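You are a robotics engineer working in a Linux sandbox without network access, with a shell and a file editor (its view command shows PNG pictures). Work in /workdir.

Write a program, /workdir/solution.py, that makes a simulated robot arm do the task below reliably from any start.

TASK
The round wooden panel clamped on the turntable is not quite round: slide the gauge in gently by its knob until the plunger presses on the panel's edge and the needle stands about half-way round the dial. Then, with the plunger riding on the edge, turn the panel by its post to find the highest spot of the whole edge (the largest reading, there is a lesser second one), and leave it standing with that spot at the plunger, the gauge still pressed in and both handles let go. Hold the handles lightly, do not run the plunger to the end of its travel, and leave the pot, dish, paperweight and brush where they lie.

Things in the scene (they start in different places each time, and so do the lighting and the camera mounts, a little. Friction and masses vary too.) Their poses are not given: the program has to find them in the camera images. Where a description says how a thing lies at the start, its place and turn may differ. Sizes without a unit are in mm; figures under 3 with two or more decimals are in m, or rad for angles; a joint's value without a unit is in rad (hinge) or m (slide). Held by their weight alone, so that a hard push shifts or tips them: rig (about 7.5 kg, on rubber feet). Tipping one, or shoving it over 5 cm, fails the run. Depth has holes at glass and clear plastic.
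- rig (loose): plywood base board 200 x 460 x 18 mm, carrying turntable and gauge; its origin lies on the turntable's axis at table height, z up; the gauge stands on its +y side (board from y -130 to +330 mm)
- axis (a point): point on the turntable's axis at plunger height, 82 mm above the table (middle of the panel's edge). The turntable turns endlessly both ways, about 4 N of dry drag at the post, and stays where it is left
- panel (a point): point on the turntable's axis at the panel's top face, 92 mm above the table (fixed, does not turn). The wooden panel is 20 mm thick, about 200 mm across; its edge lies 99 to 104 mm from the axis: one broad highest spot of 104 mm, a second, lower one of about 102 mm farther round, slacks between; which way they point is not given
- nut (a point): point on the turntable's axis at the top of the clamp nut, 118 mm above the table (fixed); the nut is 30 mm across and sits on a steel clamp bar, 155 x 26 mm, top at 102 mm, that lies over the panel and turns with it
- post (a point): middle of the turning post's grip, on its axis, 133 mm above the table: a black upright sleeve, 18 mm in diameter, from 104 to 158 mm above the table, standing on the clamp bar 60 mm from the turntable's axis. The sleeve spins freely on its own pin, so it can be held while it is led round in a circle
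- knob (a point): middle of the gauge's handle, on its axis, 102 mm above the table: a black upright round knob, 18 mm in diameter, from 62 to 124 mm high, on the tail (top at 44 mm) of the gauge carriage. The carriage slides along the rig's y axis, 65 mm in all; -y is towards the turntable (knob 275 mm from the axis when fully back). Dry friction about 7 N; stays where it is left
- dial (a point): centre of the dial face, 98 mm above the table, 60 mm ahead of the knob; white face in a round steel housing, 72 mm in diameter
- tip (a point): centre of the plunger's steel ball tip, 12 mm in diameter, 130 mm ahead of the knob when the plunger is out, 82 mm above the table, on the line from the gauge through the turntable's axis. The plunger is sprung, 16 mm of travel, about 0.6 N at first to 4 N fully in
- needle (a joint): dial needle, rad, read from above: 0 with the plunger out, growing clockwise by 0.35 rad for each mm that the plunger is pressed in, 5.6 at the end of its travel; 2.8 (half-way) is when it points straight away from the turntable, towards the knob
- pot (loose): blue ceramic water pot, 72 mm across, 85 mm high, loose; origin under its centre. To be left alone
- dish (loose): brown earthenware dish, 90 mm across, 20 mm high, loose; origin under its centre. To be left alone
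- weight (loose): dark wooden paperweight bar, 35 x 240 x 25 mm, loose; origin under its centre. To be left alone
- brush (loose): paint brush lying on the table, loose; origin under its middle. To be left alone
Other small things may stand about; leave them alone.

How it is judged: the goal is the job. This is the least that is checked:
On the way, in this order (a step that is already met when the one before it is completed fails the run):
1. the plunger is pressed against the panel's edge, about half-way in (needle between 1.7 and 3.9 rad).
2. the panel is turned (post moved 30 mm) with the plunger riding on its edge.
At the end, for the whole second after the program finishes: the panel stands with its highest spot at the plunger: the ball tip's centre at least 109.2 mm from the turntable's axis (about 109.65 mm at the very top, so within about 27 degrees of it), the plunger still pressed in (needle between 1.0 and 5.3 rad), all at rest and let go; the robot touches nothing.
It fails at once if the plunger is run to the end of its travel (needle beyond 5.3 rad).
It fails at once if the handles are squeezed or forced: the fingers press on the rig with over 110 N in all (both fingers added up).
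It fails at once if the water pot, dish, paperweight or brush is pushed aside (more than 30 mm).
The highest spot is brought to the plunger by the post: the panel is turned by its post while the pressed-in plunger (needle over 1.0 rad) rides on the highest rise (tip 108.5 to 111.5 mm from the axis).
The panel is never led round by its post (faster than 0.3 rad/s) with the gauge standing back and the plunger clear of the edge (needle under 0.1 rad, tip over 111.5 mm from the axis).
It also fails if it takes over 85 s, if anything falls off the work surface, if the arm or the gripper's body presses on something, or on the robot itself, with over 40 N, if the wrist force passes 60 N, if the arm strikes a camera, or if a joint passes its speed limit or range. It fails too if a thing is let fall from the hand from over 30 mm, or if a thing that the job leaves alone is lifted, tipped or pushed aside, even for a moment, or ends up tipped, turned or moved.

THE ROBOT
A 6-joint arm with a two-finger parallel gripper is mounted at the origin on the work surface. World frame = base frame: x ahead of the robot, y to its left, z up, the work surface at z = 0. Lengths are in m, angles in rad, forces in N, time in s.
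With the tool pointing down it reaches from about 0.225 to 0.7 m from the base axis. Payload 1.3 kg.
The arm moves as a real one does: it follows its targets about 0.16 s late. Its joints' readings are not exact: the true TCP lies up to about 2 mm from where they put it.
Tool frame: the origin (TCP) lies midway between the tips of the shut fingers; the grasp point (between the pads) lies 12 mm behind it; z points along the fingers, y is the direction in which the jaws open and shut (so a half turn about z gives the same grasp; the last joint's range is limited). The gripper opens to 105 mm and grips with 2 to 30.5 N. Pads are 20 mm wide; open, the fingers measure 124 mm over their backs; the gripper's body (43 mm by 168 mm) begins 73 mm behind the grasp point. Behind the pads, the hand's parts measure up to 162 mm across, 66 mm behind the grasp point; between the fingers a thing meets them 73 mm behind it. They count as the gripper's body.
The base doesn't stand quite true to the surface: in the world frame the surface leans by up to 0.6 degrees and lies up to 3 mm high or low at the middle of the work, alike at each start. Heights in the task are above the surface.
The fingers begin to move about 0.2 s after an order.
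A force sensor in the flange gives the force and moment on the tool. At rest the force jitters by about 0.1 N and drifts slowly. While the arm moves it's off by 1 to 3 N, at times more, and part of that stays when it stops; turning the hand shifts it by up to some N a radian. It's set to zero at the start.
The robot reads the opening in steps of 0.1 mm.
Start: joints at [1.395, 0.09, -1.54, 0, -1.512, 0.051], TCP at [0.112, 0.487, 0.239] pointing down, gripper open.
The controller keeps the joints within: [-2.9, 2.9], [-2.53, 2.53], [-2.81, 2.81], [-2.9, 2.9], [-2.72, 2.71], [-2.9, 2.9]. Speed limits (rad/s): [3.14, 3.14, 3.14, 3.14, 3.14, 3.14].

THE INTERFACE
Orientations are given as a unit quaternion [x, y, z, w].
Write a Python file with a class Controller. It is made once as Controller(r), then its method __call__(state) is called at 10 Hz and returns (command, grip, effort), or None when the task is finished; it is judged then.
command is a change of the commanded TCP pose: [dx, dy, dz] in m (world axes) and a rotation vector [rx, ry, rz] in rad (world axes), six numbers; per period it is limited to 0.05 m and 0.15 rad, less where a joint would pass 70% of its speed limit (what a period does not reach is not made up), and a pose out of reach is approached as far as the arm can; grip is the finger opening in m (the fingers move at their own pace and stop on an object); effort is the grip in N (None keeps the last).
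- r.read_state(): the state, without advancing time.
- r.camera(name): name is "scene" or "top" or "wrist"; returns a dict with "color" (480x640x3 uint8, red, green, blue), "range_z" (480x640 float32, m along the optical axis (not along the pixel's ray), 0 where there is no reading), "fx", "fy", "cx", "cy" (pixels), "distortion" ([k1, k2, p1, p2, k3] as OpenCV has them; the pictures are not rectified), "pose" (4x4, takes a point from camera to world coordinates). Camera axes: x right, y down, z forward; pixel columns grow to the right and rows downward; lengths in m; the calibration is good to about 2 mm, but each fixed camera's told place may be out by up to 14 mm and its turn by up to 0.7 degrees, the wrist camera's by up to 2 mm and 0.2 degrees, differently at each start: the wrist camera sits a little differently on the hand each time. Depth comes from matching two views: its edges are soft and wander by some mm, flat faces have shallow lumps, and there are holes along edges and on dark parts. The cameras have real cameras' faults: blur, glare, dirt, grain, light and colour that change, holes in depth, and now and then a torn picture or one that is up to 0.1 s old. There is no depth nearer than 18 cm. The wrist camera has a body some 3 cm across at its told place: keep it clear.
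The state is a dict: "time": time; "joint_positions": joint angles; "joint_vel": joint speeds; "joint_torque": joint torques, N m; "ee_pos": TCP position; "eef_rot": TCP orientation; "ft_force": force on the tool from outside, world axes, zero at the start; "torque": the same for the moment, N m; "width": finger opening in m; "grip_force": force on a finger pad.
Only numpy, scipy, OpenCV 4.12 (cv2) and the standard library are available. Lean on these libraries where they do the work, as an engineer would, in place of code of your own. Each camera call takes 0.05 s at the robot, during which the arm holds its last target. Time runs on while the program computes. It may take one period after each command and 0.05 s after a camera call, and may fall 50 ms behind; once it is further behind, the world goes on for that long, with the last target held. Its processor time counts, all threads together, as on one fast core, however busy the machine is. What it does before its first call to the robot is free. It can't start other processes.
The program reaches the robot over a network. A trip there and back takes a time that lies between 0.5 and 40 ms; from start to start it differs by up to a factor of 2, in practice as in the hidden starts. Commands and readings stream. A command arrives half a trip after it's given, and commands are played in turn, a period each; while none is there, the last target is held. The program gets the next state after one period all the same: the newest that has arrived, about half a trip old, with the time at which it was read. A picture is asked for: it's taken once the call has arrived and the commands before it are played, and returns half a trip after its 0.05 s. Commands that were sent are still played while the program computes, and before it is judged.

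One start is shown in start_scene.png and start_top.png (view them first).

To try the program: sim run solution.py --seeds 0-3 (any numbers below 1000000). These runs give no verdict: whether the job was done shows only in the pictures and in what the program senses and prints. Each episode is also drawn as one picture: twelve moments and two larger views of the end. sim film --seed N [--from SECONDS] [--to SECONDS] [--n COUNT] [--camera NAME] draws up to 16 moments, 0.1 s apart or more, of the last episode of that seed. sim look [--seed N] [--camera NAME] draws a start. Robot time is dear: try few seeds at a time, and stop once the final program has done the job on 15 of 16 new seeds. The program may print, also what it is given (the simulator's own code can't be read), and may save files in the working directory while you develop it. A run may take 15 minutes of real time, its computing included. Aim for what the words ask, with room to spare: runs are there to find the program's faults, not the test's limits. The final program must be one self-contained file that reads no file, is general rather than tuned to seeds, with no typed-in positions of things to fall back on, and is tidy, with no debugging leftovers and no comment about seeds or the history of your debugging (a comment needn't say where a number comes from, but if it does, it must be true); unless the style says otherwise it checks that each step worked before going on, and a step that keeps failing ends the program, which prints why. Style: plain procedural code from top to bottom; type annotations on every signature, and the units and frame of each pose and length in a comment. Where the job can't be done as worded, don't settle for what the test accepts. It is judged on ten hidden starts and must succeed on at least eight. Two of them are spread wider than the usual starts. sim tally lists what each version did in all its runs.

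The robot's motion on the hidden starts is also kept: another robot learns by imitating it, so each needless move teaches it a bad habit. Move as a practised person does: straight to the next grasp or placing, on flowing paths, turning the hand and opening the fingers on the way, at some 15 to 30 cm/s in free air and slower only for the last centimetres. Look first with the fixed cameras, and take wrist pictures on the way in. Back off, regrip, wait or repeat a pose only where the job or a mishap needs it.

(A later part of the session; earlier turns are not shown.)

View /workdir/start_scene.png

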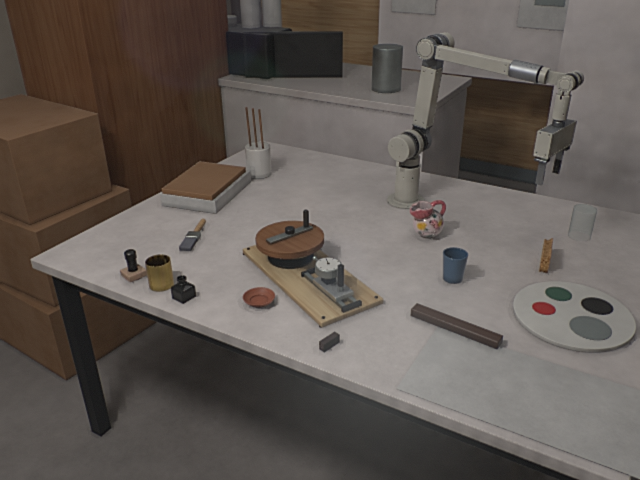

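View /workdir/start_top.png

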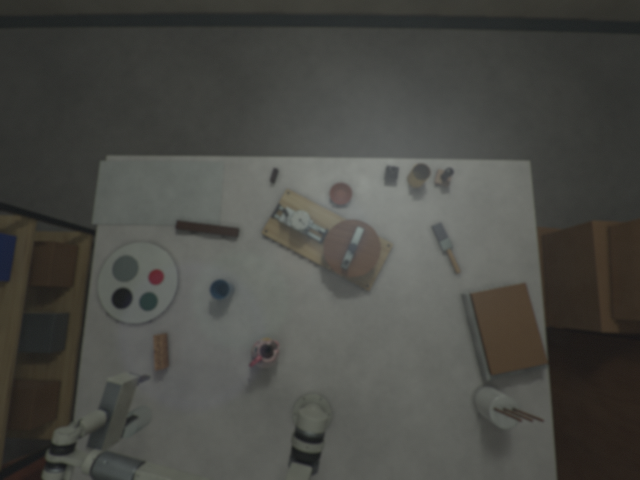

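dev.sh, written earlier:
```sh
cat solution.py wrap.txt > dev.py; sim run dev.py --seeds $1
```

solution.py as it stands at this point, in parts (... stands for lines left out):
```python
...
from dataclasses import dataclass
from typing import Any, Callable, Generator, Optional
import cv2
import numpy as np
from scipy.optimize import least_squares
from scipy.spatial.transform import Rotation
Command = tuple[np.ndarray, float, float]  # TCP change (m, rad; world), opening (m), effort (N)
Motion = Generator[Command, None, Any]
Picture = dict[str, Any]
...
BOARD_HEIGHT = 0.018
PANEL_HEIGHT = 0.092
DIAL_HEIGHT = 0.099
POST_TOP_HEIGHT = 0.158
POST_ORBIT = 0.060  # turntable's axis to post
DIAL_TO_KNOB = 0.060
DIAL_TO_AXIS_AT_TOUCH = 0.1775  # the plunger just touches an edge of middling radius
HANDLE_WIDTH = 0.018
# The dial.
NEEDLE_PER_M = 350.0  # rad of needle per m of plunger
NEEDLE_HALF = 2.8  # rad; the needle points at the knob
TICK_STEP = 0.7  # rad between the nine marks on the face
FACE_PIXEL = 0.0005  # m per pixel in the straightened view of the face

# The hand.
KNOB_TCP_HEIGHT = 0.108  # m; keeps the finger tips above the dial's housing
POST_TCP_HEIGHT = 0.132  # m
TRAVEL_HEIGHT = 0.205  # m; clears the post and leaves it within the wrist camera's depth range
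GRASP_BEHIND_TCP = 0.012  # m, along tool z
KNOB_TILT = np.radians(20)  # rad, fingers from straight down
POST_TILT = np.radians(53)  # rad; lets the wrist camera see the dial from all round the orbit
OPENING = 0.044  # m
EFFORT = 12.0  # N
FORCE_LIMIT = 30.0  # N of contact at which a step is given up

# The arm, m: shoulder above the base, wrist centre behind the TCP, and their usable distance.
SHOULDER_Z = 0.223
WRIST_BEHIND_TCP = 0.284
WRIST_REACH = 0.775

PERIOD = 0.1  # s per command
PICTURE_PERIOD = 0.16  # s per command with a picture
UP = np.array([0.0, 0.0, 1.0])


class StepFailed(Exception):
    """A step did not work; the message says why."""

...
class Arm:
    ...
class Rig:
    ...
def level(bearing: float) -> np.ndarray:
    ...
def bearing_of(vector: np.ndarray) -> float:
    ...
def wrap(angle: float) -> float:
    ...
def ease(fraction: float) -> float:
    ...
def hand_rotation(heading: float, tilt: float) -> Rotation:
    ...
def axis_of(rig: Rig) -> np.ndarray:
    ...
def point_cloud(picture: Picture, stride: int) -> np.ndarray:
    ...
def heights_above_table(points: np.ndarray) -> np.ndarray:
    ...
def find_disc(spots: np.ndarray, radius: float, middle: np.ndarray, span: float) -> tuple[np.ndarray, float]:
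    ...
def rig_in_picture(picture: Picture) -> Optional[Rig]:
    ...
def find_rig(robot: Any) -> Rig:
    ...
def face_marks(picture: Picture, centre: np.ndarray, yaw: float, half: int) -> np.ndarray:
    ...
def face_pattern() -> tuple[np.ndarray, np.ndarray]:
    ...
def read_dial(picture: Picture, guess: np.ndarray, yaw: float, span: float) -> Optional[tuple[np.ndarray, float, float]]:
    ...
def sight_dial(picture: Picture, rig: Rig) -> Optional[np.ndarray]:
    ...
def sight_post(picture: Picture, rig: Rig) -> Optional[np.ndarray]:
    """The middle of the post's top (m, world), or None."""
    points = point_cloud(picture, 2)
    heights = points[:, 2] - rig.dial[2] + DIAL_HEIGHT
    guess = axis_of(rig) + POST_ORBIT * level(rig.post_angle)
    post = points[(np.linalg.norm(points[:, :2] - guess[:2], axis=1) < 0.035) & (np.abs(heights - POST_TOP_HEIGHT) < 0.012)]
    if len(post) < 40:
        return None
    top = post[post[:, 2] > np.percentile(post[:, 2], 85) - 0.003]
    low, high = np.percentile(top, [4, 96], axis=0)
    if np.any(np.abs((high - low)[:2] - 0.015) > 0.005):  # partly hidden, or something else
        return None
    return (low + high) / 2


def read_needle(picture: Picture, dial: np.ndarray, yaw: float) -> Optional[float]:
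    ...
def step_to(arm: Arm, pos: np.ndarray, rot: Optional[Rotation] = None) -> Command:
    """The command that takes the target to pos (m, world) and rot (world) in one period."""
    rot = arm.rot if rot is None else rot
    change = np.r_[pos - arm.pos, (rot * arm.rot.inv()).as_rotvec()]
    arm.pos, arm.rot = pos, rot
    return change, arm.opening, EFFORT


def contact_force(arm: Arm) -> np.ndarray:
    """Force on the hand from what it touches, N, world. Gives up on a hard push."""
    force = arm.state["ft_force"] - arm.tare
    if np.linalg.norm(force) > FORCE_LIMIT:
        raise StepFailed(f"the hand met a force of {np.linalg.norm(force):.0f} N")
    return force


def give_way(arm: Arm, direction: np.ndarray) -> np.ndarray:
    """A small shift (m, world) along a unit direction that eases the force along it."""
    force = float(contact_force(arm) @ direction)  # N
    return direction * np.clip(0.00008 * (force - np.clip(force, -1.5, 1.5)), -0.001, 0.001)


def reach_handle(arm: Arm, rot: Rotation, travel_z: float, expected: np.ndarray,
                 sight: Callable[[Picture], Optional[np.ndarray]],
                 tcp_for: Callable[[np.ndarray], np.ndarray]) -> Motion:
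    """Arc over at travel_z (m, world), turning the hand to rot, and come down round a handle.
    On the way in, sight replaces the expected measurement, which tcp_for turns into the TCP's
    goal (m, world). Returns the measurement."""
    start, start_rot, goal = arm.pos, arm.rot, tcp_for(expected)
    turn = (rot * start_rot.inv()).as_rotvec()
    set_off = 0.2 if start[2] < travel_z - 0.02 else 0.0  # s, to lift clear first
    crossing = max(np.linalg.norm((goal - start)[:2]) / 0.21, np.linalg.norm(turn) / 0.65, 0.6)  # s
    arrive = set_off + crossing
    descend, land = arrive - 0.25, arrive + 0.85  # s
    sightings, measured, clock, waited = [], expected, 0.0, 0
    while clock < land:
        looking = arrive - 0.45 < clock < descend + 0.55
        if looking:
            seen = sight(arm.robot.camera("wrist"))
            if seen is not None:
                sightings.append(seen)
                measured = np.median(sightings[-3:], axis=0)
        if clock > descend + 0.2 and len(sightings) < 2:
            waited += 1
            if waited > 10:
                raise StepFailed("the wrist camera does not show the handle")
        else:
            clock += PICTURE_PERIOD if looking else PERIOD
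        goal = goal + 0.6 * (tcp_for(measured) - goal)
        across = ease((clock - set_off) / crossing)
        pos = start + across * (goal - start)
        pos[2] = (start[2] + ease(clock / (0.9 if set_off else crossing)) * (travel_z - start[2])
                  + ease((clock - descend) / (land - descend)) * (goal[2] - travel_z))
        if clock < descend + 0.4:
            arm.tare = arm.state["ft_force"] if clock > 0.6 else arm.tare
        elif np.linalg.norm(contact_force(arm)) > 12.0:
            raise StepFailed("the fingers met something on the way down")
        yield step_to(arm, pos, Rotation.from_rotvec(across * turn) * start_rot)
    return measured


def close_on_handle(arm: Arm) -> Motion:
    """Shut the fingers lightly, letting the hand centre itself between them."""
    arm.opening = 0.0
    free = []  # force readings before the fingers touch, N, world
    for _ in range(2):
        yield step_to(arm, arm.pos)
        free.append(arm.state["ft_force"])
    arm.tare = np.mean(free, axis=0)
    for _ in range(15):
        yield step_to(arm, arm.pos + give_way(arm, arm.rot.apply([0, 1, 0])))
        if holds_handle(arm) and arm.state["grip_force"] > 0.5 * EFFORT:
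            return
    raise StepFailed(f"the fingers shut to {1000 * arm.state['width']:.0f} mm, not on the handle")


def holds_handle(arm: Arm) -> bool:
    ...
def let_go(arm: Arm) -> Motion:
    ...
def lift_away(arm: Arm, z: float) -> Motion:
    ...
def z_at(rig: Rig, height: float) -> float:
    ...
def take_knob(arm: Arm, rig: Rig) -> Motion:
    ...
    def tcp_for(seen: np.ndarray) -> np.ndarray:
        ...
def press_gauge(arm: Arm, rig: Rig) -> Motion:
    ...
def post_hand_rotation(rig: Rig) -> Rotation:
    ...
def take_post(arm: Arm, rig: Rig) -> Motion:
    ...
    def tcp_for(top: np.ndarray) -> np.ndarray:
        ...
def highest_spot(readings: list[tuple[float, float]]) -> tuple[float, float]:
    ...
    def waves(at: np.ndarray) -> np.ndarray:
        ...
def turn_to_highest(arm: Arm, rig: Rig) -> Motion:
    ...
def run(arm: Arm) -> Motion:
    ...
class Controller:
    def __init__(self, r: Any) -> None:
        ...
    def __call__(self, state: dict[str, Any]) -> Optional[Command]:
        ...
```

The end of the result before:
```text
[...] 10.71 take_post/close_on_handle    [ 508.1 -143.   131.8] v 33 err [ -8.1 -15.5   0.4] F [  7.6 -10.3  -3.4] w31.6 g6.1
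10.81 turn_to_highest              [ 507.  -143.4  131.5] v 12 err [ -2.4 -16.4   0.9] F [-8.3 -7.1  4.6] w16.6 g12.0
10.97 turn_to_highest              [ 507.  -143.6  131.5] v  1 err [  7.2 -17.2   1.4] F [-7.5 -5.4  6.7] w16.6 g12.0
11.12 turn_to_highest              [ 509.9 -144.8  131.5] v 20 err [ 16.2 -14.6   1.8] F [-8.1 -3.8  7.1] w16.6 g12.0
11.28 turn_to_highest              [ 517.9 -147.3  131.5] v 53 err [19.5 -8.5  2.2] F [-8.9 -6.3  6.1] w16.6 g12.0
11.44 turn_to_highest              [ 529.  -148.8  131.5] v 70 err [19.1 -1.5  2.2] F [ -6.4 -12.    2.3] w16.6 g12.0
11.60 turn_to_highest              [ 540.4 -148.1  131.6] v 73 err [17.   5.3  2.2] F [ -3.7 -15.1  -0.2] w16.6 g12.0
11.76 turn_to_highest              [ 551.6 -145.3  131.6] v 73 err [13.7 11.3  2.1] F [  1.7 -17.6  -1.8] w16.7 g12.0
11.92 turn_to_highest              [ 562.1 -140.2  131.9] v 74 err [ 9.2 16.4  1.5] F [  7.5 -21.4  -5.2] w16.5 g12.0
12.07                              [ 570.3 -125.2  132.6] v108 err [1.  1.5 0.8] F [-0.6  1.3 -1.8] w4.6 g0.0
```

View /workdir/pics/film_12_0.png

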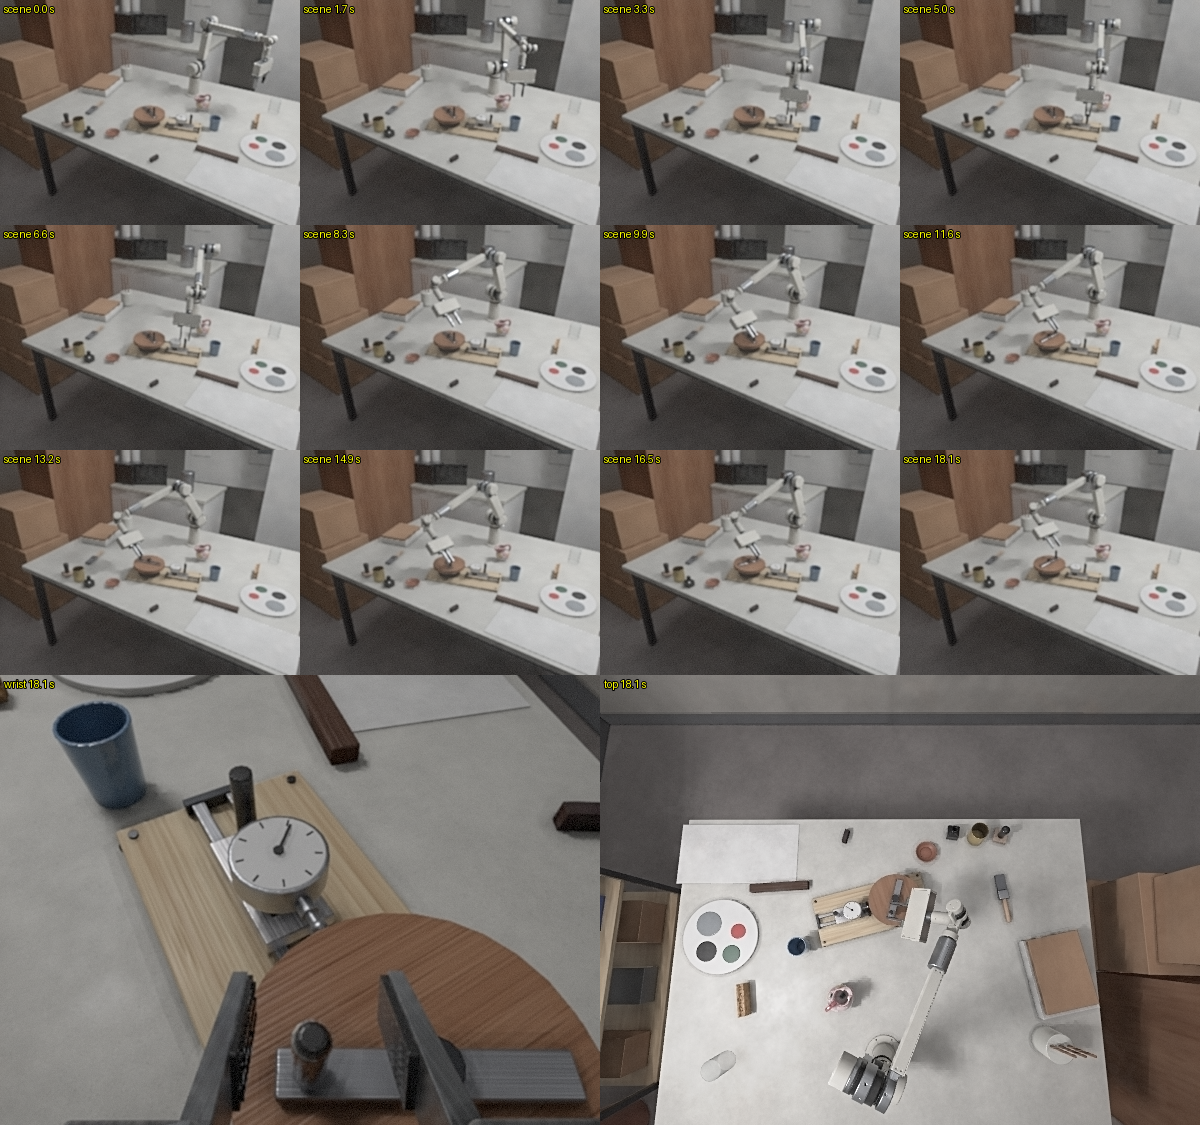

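```bash
cd /workdir; python3 - <<'E'
s=open('solution.py').read()
a=s.index('def reach_handle'); b=s.index('def close_on_handle')
s=s[:a]+'''def reach_handle(arm: Arm, rot: Rotation, travel_z: float, expected: np.ndarray,
                 sight: Callable[[Picture], Optional[np.ndarray]],
                 tcp_for: Callable[[np.ndarray], np.ndarray]) -> Motion:
    """Arc over at travel_z (m, world), turning the hand to rot, and come down round a handle.
    On the way in, sight replaces the expected measurement, which tcp_for turns into the TCP's
    goal (m, world). Returns the measurement."""
    start, start_rot, goal = arm.pos, arm.rot, tcp_for(expected)
    turn = (rot * start_rot.inv()).as_rotvec()
    set_off = 0.2 if start[2] < travel_z - 0.03 else 0.0  # s, to lift clear first
    crossing = max(np.linalg.norm((goal - start)[:2]) / CROSSING_SPEED, np.linalg.norm(turn) / TURNING_SPEED, 0.6)
    arrive = set_off + crossing  # s
    descend, land = arrive - 0.25, arrive + 0.85  # s
    sightings, measured, clock, waited = [], expected, 0.0, 0
    while clock < land:
        looking = arrive - 0.4 < clock < descend + 0.5
        if looking:
            seen = sight(arm.robot.camera("wrist"))
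            if seen is not None:
                sightings.append(seen)
                measured = np.median(sightings[-3:], axis=0)
        if clock > descend + 0.2 and len(sightings) < 2:
            waited += 1
            if waited > 10:
                raise StepFailed("the wrist camera does not show the handle")
        else:
            clock += PICTURE_PERIOD if looking else PERIOD
        goal = goal + 0.6 * (tcp_for(measured) - goal)
        pos = start + ease((clock - set_off) / crossing) * (goal - start)
        pos[2] = (start[2] + ease(clock / (0.9 if set_off else crossing)) * (travel_z - start[2])
                  + ease((clock - descend) / (land - descend)) * (goal[2] - travel_z))
        if clock < descend + 0.5:
            arm.tare = arm.state["ft_force"]
        elif np.linalg.norm(contact_force(arm)) > 10.0:
            raise StepFailed("the fingers met something on the way down")
        yield step_to(arm, pos, Rotation.from_rotvec(ease(clock / (arrive + 0.2)) * turn) * start_rot)
    return measured


'''+s[b:]
s=s.replace('''PERIOD = 0.1  # s per command
''','''CROSSING_SPEED = 0.21  # m/s, mean
TURNING_SPEED = 0.65  # rad/s, mean; keeps the wrist joints under the controller's speed cap
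PERIOD = 0.1  # s per command
''')
open('solution.py','w').write(s)
E
cat > js.py <<'E'
import numpy as np, solution as S, itertools
from scipy.spatial.transform import Rotation as R
def fk(q):
    M=np.eye(3);p=np.array([0,0,.2234]);Z=[];O=[]
    offs=[[0,.01,0],[0,0,.3287],[0,0,.4705],[0,-.0352,0],[0,0,.2844],[0,0,0]]
    for ax,sg,qi,o in zip([2,1,1,2,1,2],(1,1,-1,1,-1,1),q,offs):
        a=np.eye(3)[ax]*sg;Z.append(M@a);O.append(p);M=M@R.from_rotvec(a*qi).as_matrix();p=p+M@o
    J=np.array([np.r_[np.cross(z,p-o),z] for z,o in zip(Z,O)]).T
    return p,M@np.diag([-1,-1,1]),J
def ik(q,p,rot):
    for _ in range(4):
        a,M,J=fk(q);e=np.r_[p-a,(rot*R.from_matrix(M).inv()).as_rotvec()];q=q+np.linalg.solve(J,e)
    return q,np.abs(e).max()
class Rob:
    def camera(s,n):return None
def go(arm,g,q):
    m=np.zeros(6);qm=np.zeros(6);er=0;n=0
    for c in g:
        q2,e=ik(q,arm.pos,arm.rot);m=np.maximum(m,abs(q2-q)/.314);q=q2;qm=np.maximum(qm,abs(q));er=max(er,e);n+=1
    return q,m,qm,er,n
for (x,y),yaw in itertools.product([(.42,-.25),(.42,.05),(.52,-.1),(.6,-.22),(.63,.03)],(50,90,125)):
  for pa in (0,np.pi):
    yw=np.radians(yaw);ax=np.array([x,y,.099]);q=np.array([1.395,.09,-1.54,0,-1.512,.051]);p,M,_=fk(q)
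    arm=S.Arm(Rob(),{'ft_force':np.zeros(3)},p,R.from_matrix(M),.04,np.zeros(3))
    k=ax+.27*S.level(yw)+[0,0,.008]
    q,m1,_,e1,n1=go(arm,S.reach_handle(arm,S.hand_rotation(yw-np.pi/2,S.KNOB_TILT),.205,k,lambda _:k,lambda a:a),q)
    arm.pos=arm.pos-.04*S.level(yw);q,_=ik(q,arm.pos,arm.rot)
    rig=S.Rig(ax+.17*S.level(yw),yw,.17,0);k=ax+.06*S.level(yw+pa)+[0,0,.033];rot=S.post_hand_rotation(rig)
    q,m2,qm,e2,n2=go(arm,S.reach_handle(arm,rot,.205,k,lambda _:k,lambda a:a),q)
    mc=0;ec=0
    for a in np.arange(.2,6.4,.2):
        q2,e=ik(q,ax+.06*S.level(yw+pa+a)+[0,0,.033],rot);mc=max(mc,abs(q2-q).max()/.314);q=q2;ec=max(ec,e);qm=np.maximum(qm,abs(q))
    print(x,y,yaw,round(pa),m1.max().round(2),m1.argmax(),m2.round(2),n2,round(mc,2),qm.round(1),max(e1,e2,ec)>1e-3,round(yaw-np.degrees(S.bearing_of(rot.apply([0,0,1])))))
E
python3 js.py
```

```text
0.42 -0.25 50 0 0.24 0 [0.26 0.18 0.14 0.46 0.24 0.73] 27 0.12 [1.1 0.3 2.3 1.1 1.2 2. ] False 28
0.42 -0.25 50 3 0.24 0 [0.37 0.21 0.15 0.49 0.27 0.82] 27 0.12 [1.1 0.3 2.3 1.1 1.3 2. ] False 28
0.42 -0.25 90 0 0.29 0 [0.27 0.24 0.19 0.29 0.19 0.56] 27 0.14 [1.  0.6 2.3 0.9 1.7 2.3] False 28
0.42 -0.25 90 3 0.29 0 [0.33 0.31 0.31 0.29 0.23 0.61] 27 0.14 [1.  0.6 2.3 0.9 1.8 2.3] False 28
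0.42 -0.25 125 0 0.49 0 [0.14 0.31 0.25 0.11 0.18 0.32] 27 0.17 [0.9 0.9 2.5 0.6 2.1 2.5] False 28
0.42 -0.25 125 3 0.49 0 [0.16 0.39 0.47 0.11 0.27 0.33] 27 0.17 [0.9 0.9 2.5 0.6 2.2 2.5] False 28
0.42 0.05 50 0 0.19 5 [0.24 0.27 0.29 0.66 0.22 0.92] 27 0.39 [0.6 1.3 2.9 1.  1.1 1.4] False 28
0.42 0.05 50 3 0.19 5 [0.54 0.4  0.35 0.69 0.27 0.99] 27 0.38 [0.6 1.3 2.9 1.  1.1 1.4] False 28
0.42 0.05 90 0 0.24 5 [0.33 0.2  0.13 0.47 0.24 0.76] 27 0.14 [0.8 0.6 2.4 1.  1.4 2. ] False 28
0.42 0.05 90 3 0.24 5 [0.46 0.27 0.15 0.51 0.26 0.87] 27 0.14 [0.8 0.6 2.4 1.  1.4 2. ] False 28
0.42 0.05 125 0 0.26 2 [0.35 0.26 0.17 0.33 0.18 0.64] 27 0.12 [0.8 0.7 2.4 0.9 1.7 2.3] False 28
0.42 0.05 125 3 0.26 2 [0.43 0.34 0.28 0.34 0.21 0.7 ] 27 0.12 [0.8 0.7 2.4 0.9 1.7 2.3] False 28
0.52 -0.1 50 0 0.19 0 [0.23 0.21 0.24 0.52 0.24 0.76] 27 0.13 [0.7 0.5 2.4 1.1 1.1 1.7] False 28
0.52 -0.1 50 3 0.19 0 [0.31 0.26 0.29 0.57 0.29 0.87] 27 0.13 [0.7 0.5 2.4 1.1 1.1 1.7] False 28
0.52 -0.1 90 0 0.22 0 [0.25 0.19 0.14 0.36 0.22 0.63] 27 0.13 [0.7 0.5 2.  1.  1.5 2.1] False 28
0.52 -0.1 90 3 0.22 0 [0.33 0.25 0.23 0.38 0.25 0.69] 27 0.13 [0.7 0.5 2.  1.  1.5 2.1] False 28
0.52 -0.1 125 0 0.29 0 [0.21 0.26 0.24 0.2  0.2  0.44] 27 0.16 [0.6 0.8 2.3 0.8 1.9 2.3] False 28
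0.52 -0.1 125 3 0.29 0 [0.25 0.34 0.42 0.2  0.26 0.46] 27 0.16 [0.6 0.8 2.3 0.8 2.  2.3] False 28
0.6 -0.22 50 0 0.2 0 [0.17 0.19 0.23 0.45 0.22 0.68] 27 0.13 [0.8 0.7 2.  1.1 1.1 1.7] False 28
0.6 -0.22 50 3 0.2 0 [0.25 0.22 0.26 0.49 0.25 0.76] 27 0.12 [0.8 0.7 2.  1.1 1.1 1.7] False 28
0.6 -0.22 90 0 0.24 0 [0.19 0.2  0.2  0.29 0.23 0.52] 27 0.17 [0.8 0.9 1.7 0.9 1.6 2. ] False 28
0.6 -0.22 90 3 0.24 0 [0.25 0.28 0.35 0.3  0.27 0.55] 27 0.17 [0.8 0.9 1.7 0.9 1.7 2. ] False 28
0.6 -0.22 125 0 0.33 0 [0.16 0.29 0.32 0.17 0.23 0.33] 24 0.24 [0.7 1.2 2.  0.9 2.  2.1] False 44
0.6 -0.22 125 3 0.33 0 [0.19 0.57 0.82 0.17 0.37 0.34] 24 0.24 [0.7 1.2 2.  0.9 2.  2.1] False 44
0.63 0.03 50 0 18.36 5 [0.15 0.22 0.37 0.27 0.1  0.25] 27 0.12 [ 0.4  4.6  5.7 10.   4.7 10.3] True 28
0.63 0.03 50 3 18.36 5 [0.23 0.25 0.43 0.35 0.1  0.27] 27 0.12 [ 0.4  4.6  5.7 10.   4.7 10.3] True 28
0.63 0.03 90 0 0.18 0 [0.19 0.14 0.11 0.39 0.22 0.63] 27 0.14 [0.5 0.6 1.8 1.  1.3 1.9] False 28
0.63 0.03 90 3 0.18 0 [0.26 0.18 0.17 0.41 0.26 0.68] 27 0.14 [0.5 0.6 1.8 1.  1.3 1.9] False 28
0.63 0.03 125 0 0.23 0 [0.19 0.23 0.25 0.24 0.23 0.46] 27 0.2 [0.4 1.  1.9 0.9 1.8 2.1] False 28
0.63 0.03 125 3 0.23 0 [0.23 0.35 0.48 0.24 0.3  0.48] 27 0.2 [0.4 1.  1.9 0.9 1.9 2.1] False 28
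```

```bash
cd /workdir; python3 - <<'E'
s=open('solution.py').read()
a=s.index('# The arm, m:'); b=s.index('UP = np')
s=s[:a]+'''# The arm at zero joint angles, fitted to its joint and TCP readings: each joint's axis, and the
# offset (m) from it to the next joint or, for the last, to the TCP.
SHOULDER = np.array([0.0, 0.0, 0.2234])  # m, world
JOINT_AXES = np.array([[0, 0, 1], [0, 1, 0], [0, -1, 0], [0, 0, 1], [0, -1, 0], [0, 0, 1]])
LINKS = np.array([[0, 0.01, 0], [0, 0, 0.3287], [0, 0, 0.4705], [0, -0.0352, 0], [0, 0, 0], [0, 0, 0.2844]])
WRIST_RANGE = (0.27, 0.775)  # m, usable distances from the shoulder to the wrist centre
JOINT_STRIDE = 0.18  # rad per command; the controller drops what goes beyond 0.22

CROSSING_SPEED = 0.21  # m/s, mean
TURNING_SPEED = 0.75  # rad/s, mean
PERIOD = 0.1  # s per command
PICTURE_PERIOD = 0.16  # s per command with a picture
'''+s[b:]
s=s.replace('''    guess = axis_of(rig) + POST_ORBIT * level(rig.post_angle)
    post = points[(np.linalg.norm(points[:, :2] - guess[:2], axis=1) < 0.035) & (np.abs(heights - POST_TOP_HEIGHT) < 0.012)]
''','''    radii = np.linalg.norm((points - axis_of(rig))[:, :2], axis=1)
    post = points[(np.abs(radii - POST_ORBIT) < 0.025) & (np.abs(heights - POST_TOP_HEIGHT) < 0.012)]
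''')
s=s.replace("KNOB_TCP_HEIGHT = 0.108","KNOB_TCP_HEIGHT = 0.107")
a=s.index('def contact_force'); b=s.index('class Controller')
s=s[:a]+'''def joint_stride(arm: Arm, pos: np.ndarray, rot: Rotation) -> float:
    """The largest joint move (rad) that a step of the target to pos (m, world) and rot would take."""
    frame, origin, axes, origins = np.eye(3), SHOULDER, [], []
    for axis, link, angle in zip(JOINT_AXES, LINKS, arm.state["joint_positions"]):
        axes.append(frame @ axis)
        origins.append(origin)
        frame = frame @ cv2.Rodrigues(axis * angle)[0]
        origin = origin + frame @ link
    jacobian = np.c_[np.cross(axes, origin - np.array(origins)), axes].T
    change = np.r_[pos - arm.pos, (rot * arm.rot.inv()).as_rotvec()]
    return float(np.abs(np.linalg.lstsq(jacobian, change, rcond=None)[0]).max())


def contact_force(arm: Arm) -> np.ndarray:
    """Force on the hand from what it touches, N, world. Gives up on a hard push."""
    force = arm.state["ft_force"] - arm.tare
    if np.linalg.norm(force) > FORCE_LIMIT:
        raise StepFailed(f"the hand met a force of {np.linalg.norm(force):.0f} N")
    return force


def give_way(arm: Arm, direction: np.ndarray) -> np.ndarray:
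    """A small shift (m, world) along a unit direction that eases the force along it."""
    force = float(contact_force(arm) @ direction)  # N
    return direction * np.clip(0.00014 * (force - np.clip(force, -1.5, 1.5)), -0.0015, 0.0015)


def reach_handle(arm: Arm, rot: Rotation, travel_z: float, expected: np.ndarray,
                 sight: Callable[[Picture], Optional[np.ndarray]],
                 tcp_for: Callable[[np.ndarray], np.ndarray]) -> Motion:
    """Arc over at travel_z (m, world), turning the hand to rot, and come down round a handle.
    On the way in, sight replaces the expected measurement, which tcp_for turns into the TCP's
    goal (m, world). Returns the measurement."""
    start, start_rot, goal = arm.pos, arm.rot, tcp_for(expected)
    turn = (rot * start_rot.inv()).as_rotvec()
    set_off = 0.2 if start[2] < travel_z - 0.03 else 0.0  # s, to lift clear first
    crossing = max(np.linalg.norm((goal - start)[:2]) / CROSSING_SPEED, np.linalg.norm(turn) / TURNING_SPEED, 0.6)
    arrive = set_off + crossing  # s
    descend, land = arrive - 0.25, arrive + 0.85  # s

    def pose_at(time: float) -> tuple[np.ndarray, Rotation]:
        pos = start + ease((time - set_off) / crossing) * (goal - start)
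        pos[2] = (start[2] + ease(time / (0.9 if set_off else crossing)) * (travel_z - start[2])
                  + ease((time - descend) / (land - descend)) * (goal[2] - travel_z))
        return pos, Rotation.from_rotvec(ease(time / (arrive + 0.1)) * turn) * start_rot

    sightings, measured, clock, waited = [], expected, 0.0, 0
    while clock < land:
        tick = PERIOD
        if arrive - 0.4 < clock < descend + 0.5:
            tick = PICTURE_PERIOD
            seen = sight(arm.robot.camera("wrist"))
            if seen is not None:
                sightings.append(seen)
                measured = np.median(sightings[-3:], axis=0)
        if clock > descend + 0.2 and len(sightings) < 2:
            tick, waited = 0.0, waited + 1
            if waited > 10:
                raise StepFailed("the wrist camera does not show the handle")
        goal = goal + 0.6 * (tcp_for(measured) - goal)
        clock += tick * np.clip(JOINT_STRIDE / (joint_stride(arm, *pose_at(clock + tick)) + 1e-9), 0.2, 1.0)
        if clock < descend + 0.5:
            arm.tare = arm.state["ft_force"]
        elif np.linalg.norm(contact_force(arm)) > 10.0:
            raise StepFailed("the fingers met something on the way down")
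        yield step_to(arm, *pose_at(clock))
    if np.linalg.norm((arm.state["ee_pos"] - arm.pos)[:2]) > 0.006:
        raise StepFailed("the arm did not get to the handle")
    return measured


def holds_handle(arm: Arm) -> bool:
    """Whether the fingers stand a handle's width apart."""
    return abs(arm.state["width"] - HANDLE_WIDTH) < 0.004


def close_on_handle(arm: Arm) -> Motion:
    """Shut the fingers lightly, letting the hand centre itself between them."""
    arm.opening = 0.0
    free = []  # force readings before the fingers touch, N, world
    for _ in range(2):
        yield step_to(arm, arm.pos)
        free.append(arm.state["ft_force"])
    arm.tare = np.mean(free, axis=0)
    for _ in range(10):
        yield step_to(arm, arm.pos + give_way(arm, arm.rot.apply([0, 1, 0])))
        if holds_handle(arm) and arm.state["grip_force"] > 0.5 * EFFORT:
            return
    raise StepFailed(f"the fingers shut to {1000 * arm.state['width']:.0f} mm, not on the handle")


def let_go(arm: Arm) -> Motion:
    """Take the load off the handle, so that the arm does not spring on, and open the fingers."""
    arm.opening = OPENING
    slack = np.r_[arm.state["ee_pos"][:2], arm.pos[2]]  # m, world
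    for _ in range(10):
        yield step_to(arm, slack)
        if arm.state["width"] > HANDLE_WIDTH + 0.005:
            return
    raise StepFailed("the fingers do not open")


def lift_away(arm: Arm, z: float) -> Motion:
    """Rise straight to z (m, world)."""
    start = arm.pos
    for count in range(1, 8):
        yield step_to(arm, start + ease(count / 7) * max(z - start[2], 0.0) * UP)


def back_off(arm: Arm, z: float) -> Motion:
    """After a mishap: let go, rise to z (m, world), and take up the pose the arm is really in."""
    arm.opening = OPENING
    for _ in range(4):
        yield step_to(arm, arm.pos)
    yield from lift_away(arm, z)
    for _ in range(4):
        yield step_to(arm, arm.pos)
    arm.pos, arm.rot = np.array(arm.state["ee_pos"]), Rotation.from_quat(arm.state["eef_rot"])


# ---------------------------------------------------------------- the steps of the job

def z_at(rig: Rig, height: float) -> float:
    """World z (m) of a height (m) above the table at the rig."""
    return rig.dial[2] + height - DIAL_HEIGHT


def take_knob(arm: Arm, rig: Rig) -> Motion:
    """Grip the knob with the jaws along the slide and the dial in the wrist camera's view."""
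    rot = hand_rotation(rig.yaw - np.pi / 2, KNOB_TILT)
    fingers = rot.apply(UP) * [1, 1, 0]  # level part of tool z

    def tcp_for(seen: np.ndarray) -> np.ndarray:
        knob = seen[:3] + DIAL_TO_KNOB * level(seen[3])
        return knob + (KNOB_TCP_HEIGHT - DIAL_HEIGHT) * UP + GRASP_BEHIND_TCP * fingers

    seen = yield from reach_handle(arm, rot, z_at(rig, TRAVEL_HEIGHT), np.r_[rig.dial, rig.yaw],
                                   lambda picture: sight_dial(picture, rig), tcp_for)
    rig.dial, rig.yaw = seen[:3], float(seen[3])
    yield from close_on_handle(arm)


def press_gauge(arm: Arm, rig: Rig) -> Motion:
    """Slide the gauge in until the needle stands half-way."""
    inward, sideways = -level(rig.yaw), level(rig.yaw + np.pi / 2)
    stride, unread = 0.0, 0  # m in the last command; pictures in a row without a reading
    for _ in range(40):
        seen = read_dial(arm.robot.camera("wrist"), rig.dial + stride * inward, rig.yaw, 0.016)
        if not holds_handle(arm):
            raise StepFailed("the knob slipped from the fingers")
        if seen is None:
            unread += 1
            if unread > 6:
                raise StepFailed("the needle cannot be read from the knob")
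            stride = 0.5 * stride if unread == 1 else 0.0
        else:
            centre, _, needle = seen
            rig.reach -= (centre - rig.dial) @ inward
            rig.dial, unread = centre, 0
            gap = rig.reach - DIAL_TO_AXIS_AT_TOUCH  # m, plunger to edge, good to some 5 mm
            short = (NEEDLE_HALF - needle) / NEEDLE_PER_M - 0.7 * stride  # m, once the arm has caught up
            if abs(needle - NEEDLE_HALF) < 0.4 and abs(short) < 0.0005:
                rig.reach = DIAL_TO_AXIS_AT_TOUCH - needle / NEEDLE_PER_M
                print(f"gauge pressed in, needle at {needle:.2f} rad")
                return
            if needle > 0.25:
                stride = np.clip(0.7 * short, -0.002, 0.003)
            elif gap < -0.02:
                raise StepFailed("the plunger does not meet the panel's edge")
            else:
                stride = np.clip(0.45 * (gap + 0.002), 0.003, 0.007)
        yield step_to(arm, arm.pos + stride * inward + give_way(arm, sideways) + give_way(arm, UP))
    raise StepFailed("the needle does not settle half-way")


def post_hand_rotation(rig: Rig) -> Rotation:
    """Tool orientation (world) for the post: looking past the dial, and swung from there no more
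    than the arm needs to reach all round the orbit."""
    centre = axis_of(rig) + (POST_TCP_HEIGHT - DIAL_HEIGHT) * UP
    rotations, shortfalls = [], []
    for swing in sorted(range(8, 46, 2), key=lambda degrees: abs(degrees - 28)):
        rot = hand_rotation(rig.yaw - np.radians(swing), POST_TILT)
        wrist = centre - (LINKS[-1, 2] - GRASP_BEHIND_TCP) * rot.apply(UP) - SHOULDER  # m, from the shoulder
        nearest, farthest = np.hypot(np.hypot(wrist[0], wrist[1]) + np.array([-POST_ORBIT, POST_ORBIT]), wrist[2])
        rotations.append(rot)
        shortfalls.append(max(WRIST_RANGE[0] - nearest, farthest - WRIST_RANGE[1], 0.0))
    return rotations[int(np.argmin(shortfalls))]


def take_post(arm: Arm, rig: Rig) -> Motion:
    """Grip the post. Updates the post's bearing from what the wrist camera saw."""
    rot = post_hand_rotation(rig)
    fingers = rot.apply(UP) * [1, 1, 0]  # level part of tool z

    def tcp_for(top: np.ndarray) -> np.ndarray:
        return top + (POST_TCP_HEIGHT - POST_TOP_HEIGHT) * UP + GRASP_BEHIND_TCP * fingers

    axis = axis_of(rig)
    expected = axis + POST_ORBIT * level(rig.post_angle) + (POST_TOP_HEIGHT - DIAL_HEIGHT) * UP
    top = yield from reach_handle(arm, rot, z_at(rig, TRAVEL_HEIGHT), expected,
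                                  lambda picture: sight_post(picture, rig), tcp_for)
    rig.post_angle = bearing_of(top - axis)
    yield from close_on_handle(arm)


def highest_spot(readings: list[tuple[float, float]]) -> tuple[float, float]:
    """From (post bearing, needle) pairs over a whole turn, the post bearing (rad, world) with the
    largest reading, and that reading (rad)."""
    angles, needles = np.array(readings).reshape(-1, 2).T
    ordered = np.sort(angles % (2 * np.pi))
    if len(ordered) < 12 or np.diff(ordered, append=ordered[0] + 2 * np.pi).max() > np.radians(70):
        raise StepFailed("the needle could not be read along part of the edge")

    def waves(at: np.ndarray) -> np.ndarray:
        phases = np.outer(at, np.arange(1, 4))
        return np.c_[np.ones(len(at)), np.cos(phases), np.sin(phases)]

    basis = waves(angles)
    fit = least_squares(lambda weights: basis @ weights - needles, np.linalg.lstsq(basis, needles, rcond=None)[0],
                        jac=lambda _: basis, loss="soft_l1", f_scale=0.05)
    grid = np.radians(np.arange(360))
    curve = waves(grid) @ fit.x
    if np.ptp(curve) < 0.9:
        raise StepFailed("the needle hardly moved while the panel turned")
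    print(f"{len(angles)} readings round the edge: {curve.min():.2f} to {curve.max():.2f} rad, "
          f"scatter {np.std(fit.fun):.3f} rad")
    return float(grid[curve.argmax()]), float(curve.max())


def turn_to_highest(arm: Arm, rig: Rig) -> Motion:
    """Lead the post once round while reading the needle, then the short way to the largest reading."""
    angle = first = rig.post_angle  # commanded bearing of the post, rad, world
    centre = arm.pos - POST_ORBIT * level(angle)  # of the TCP's circle, m, world
    readings, target, largest = [], np.inf, 0.0
    stride, checks = 0.0, 0  # rad in the last command; pictures taken at the target
    for _ in range(90):
        needle = read_needle(arm.robot.camera("wrist"), rig.dial, rig.yaw)
        rig.post_angle = angle + wrap(bearing_of(arm.robot.read_state()["ee_pos"] - centre) - angle)
        if not holds_handle(arm):
            raise StepFailed("the post slipped from the fingers")
        if target == np.inf:
            if needle is not None:
                readings.append((rig.post_angle, needle))
            if rig.post_angle > first + 2 * np.pi - 0.4:
                peak, largest = highest_spot(readings)
                onward = wrap(peak - angle - 0.3) + 0.3  # rad
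                target = angle + onward + (DRAG_LAG if onward > -0.1 else -DRAG_LAG)
        elif abs(target - angle) < 0.002 and abs(stride) < 0.05:
            if needle is not None and needle > largest - 0.12:
                print(f"highest spot at the plunger, needle at {needle:.2f} rad")
                return
            checks += 1
            if checks > 5:
                raise StepFailed("the largest reading did not come back")

        left = target - angle  # rad
        wanted = np.sign(left) * min(0.2, abs(left), 0.28 * np.sqrt(abs(left)))
        stride += np.clip(wanted - stride, -0.08, 0.08)
        centre = centre + give_way(arm, level(rig.post_angle)) + give_way(arm, UP)
        angle += stride
        yield step_to(arm, centre + POST_ORBIT * level(angle))
    raise StepFailed("the panel does not follow the hand")


def work_handle(arm: Arm, rig: Rig, take: Callable[[Arm, Rig], Motion], work: Callable[[Arm, Rig], Motion]) -> Motion:
    """Take a handle, work it and let go; after a mishap back off and try again, twice at most."""
    for tries_left in (2, 1, 0):
        try:
            yield from take(arm, rig)
            yield from work(arm, rig)
            yield from let_go(arm)
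            return
        except StepFailed as failure:
            yield from back_off(arm, z_at(rig, TRAVEL_HEIGHT))
            if tries_left == 0:
                raise
            print(f"trying again: {failure}")


def run(arm: Arm) -> Motion:
    """The whole job."""
    try:
        rig = find_rig(arm.robot)
        yield from work_handle(arm, rig, take_knob, press_gauge)
        yield from work_handle(arm, rig, take_post, turn_to_highest)
        yield from lift_away(arm, z_at(rig, POST_TOP_HEIGHT + 0.025))
    except StepFailed as failure:
        print(f"stopped: {failure}")


'''+s[b:]
s=s.replace('''FORCE_LIMIT =''','''DRAG_LAG = 0.05  # rad by which the post trails its target, as the arm yields to the drag
FORCE_LIMIT =''')
open('solution.py','w').write(s)
E
sed -i "s#'/'.join(nm\[1:\])#'/'.join(nm[2:])#" wrap.txt; rm data/r_*; sh dev.sh 2-4; ls data/r_*
```

```text
seed 2: ran (23.79 s, 0.61 s of it while the program computed)
  peaks (forces smoothed over 0.04 s; joint_speed as a share of its limit): {'wrist_N': 12.08, 'joint_speed': 0.69}
  printed:
    gauge pressed in, needle at 2.79 rad
    trying again: the arm did not get to the handle
    33 readings round the edge: 2.19 to 3.60 rad, scatter 0.069 rad
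    highest spot at the plunger, needle at 3.55 rad
    log 4027_439
seed 3: ran (19.52 s, 0.53 s of it while the program computed)
  peaks (forces smoothed over 0.04 s; joint_speed as a share of its limit): {'wrist_N': 13.7, 'joint_speed': 0.66}
  printed:
    gauge pressed in, needle at 2.71 rad
    33 readings round the edge: 2.58 to 4.04 rad, scatter 0.064 rad
    highest spot at the plunger, needle at 3.96 rad
    log 4148_602
seed 4: ran (19.87 s, 0.52 s of it while the program computed)
  peaks (forces smoothed over 0.04 s; joint_speed as a share of its limit): {'wrist_N': 15.34, 'joint_speed': 0.69}
  printed:
    gauge pressed in, needle at 2.42 rad
    33 readings round the edge: 2.16 to 3.54 rad, scatter 0.071 rad
    highest spot at the plunger, needle at 3.47 rad
    log 3869_712
seed 2 drawn, picture: /workdir/pics/film_17_2.png
seed 3 drawn, picture: /workdir/pics/film_17_3.png
seed 4 drawn, picture: /workdir/pics/film_17_4.png
3 run
data/r_3869_712.pkl
data/r_4027_439.pkl
data/r_4148_602.pkl
```

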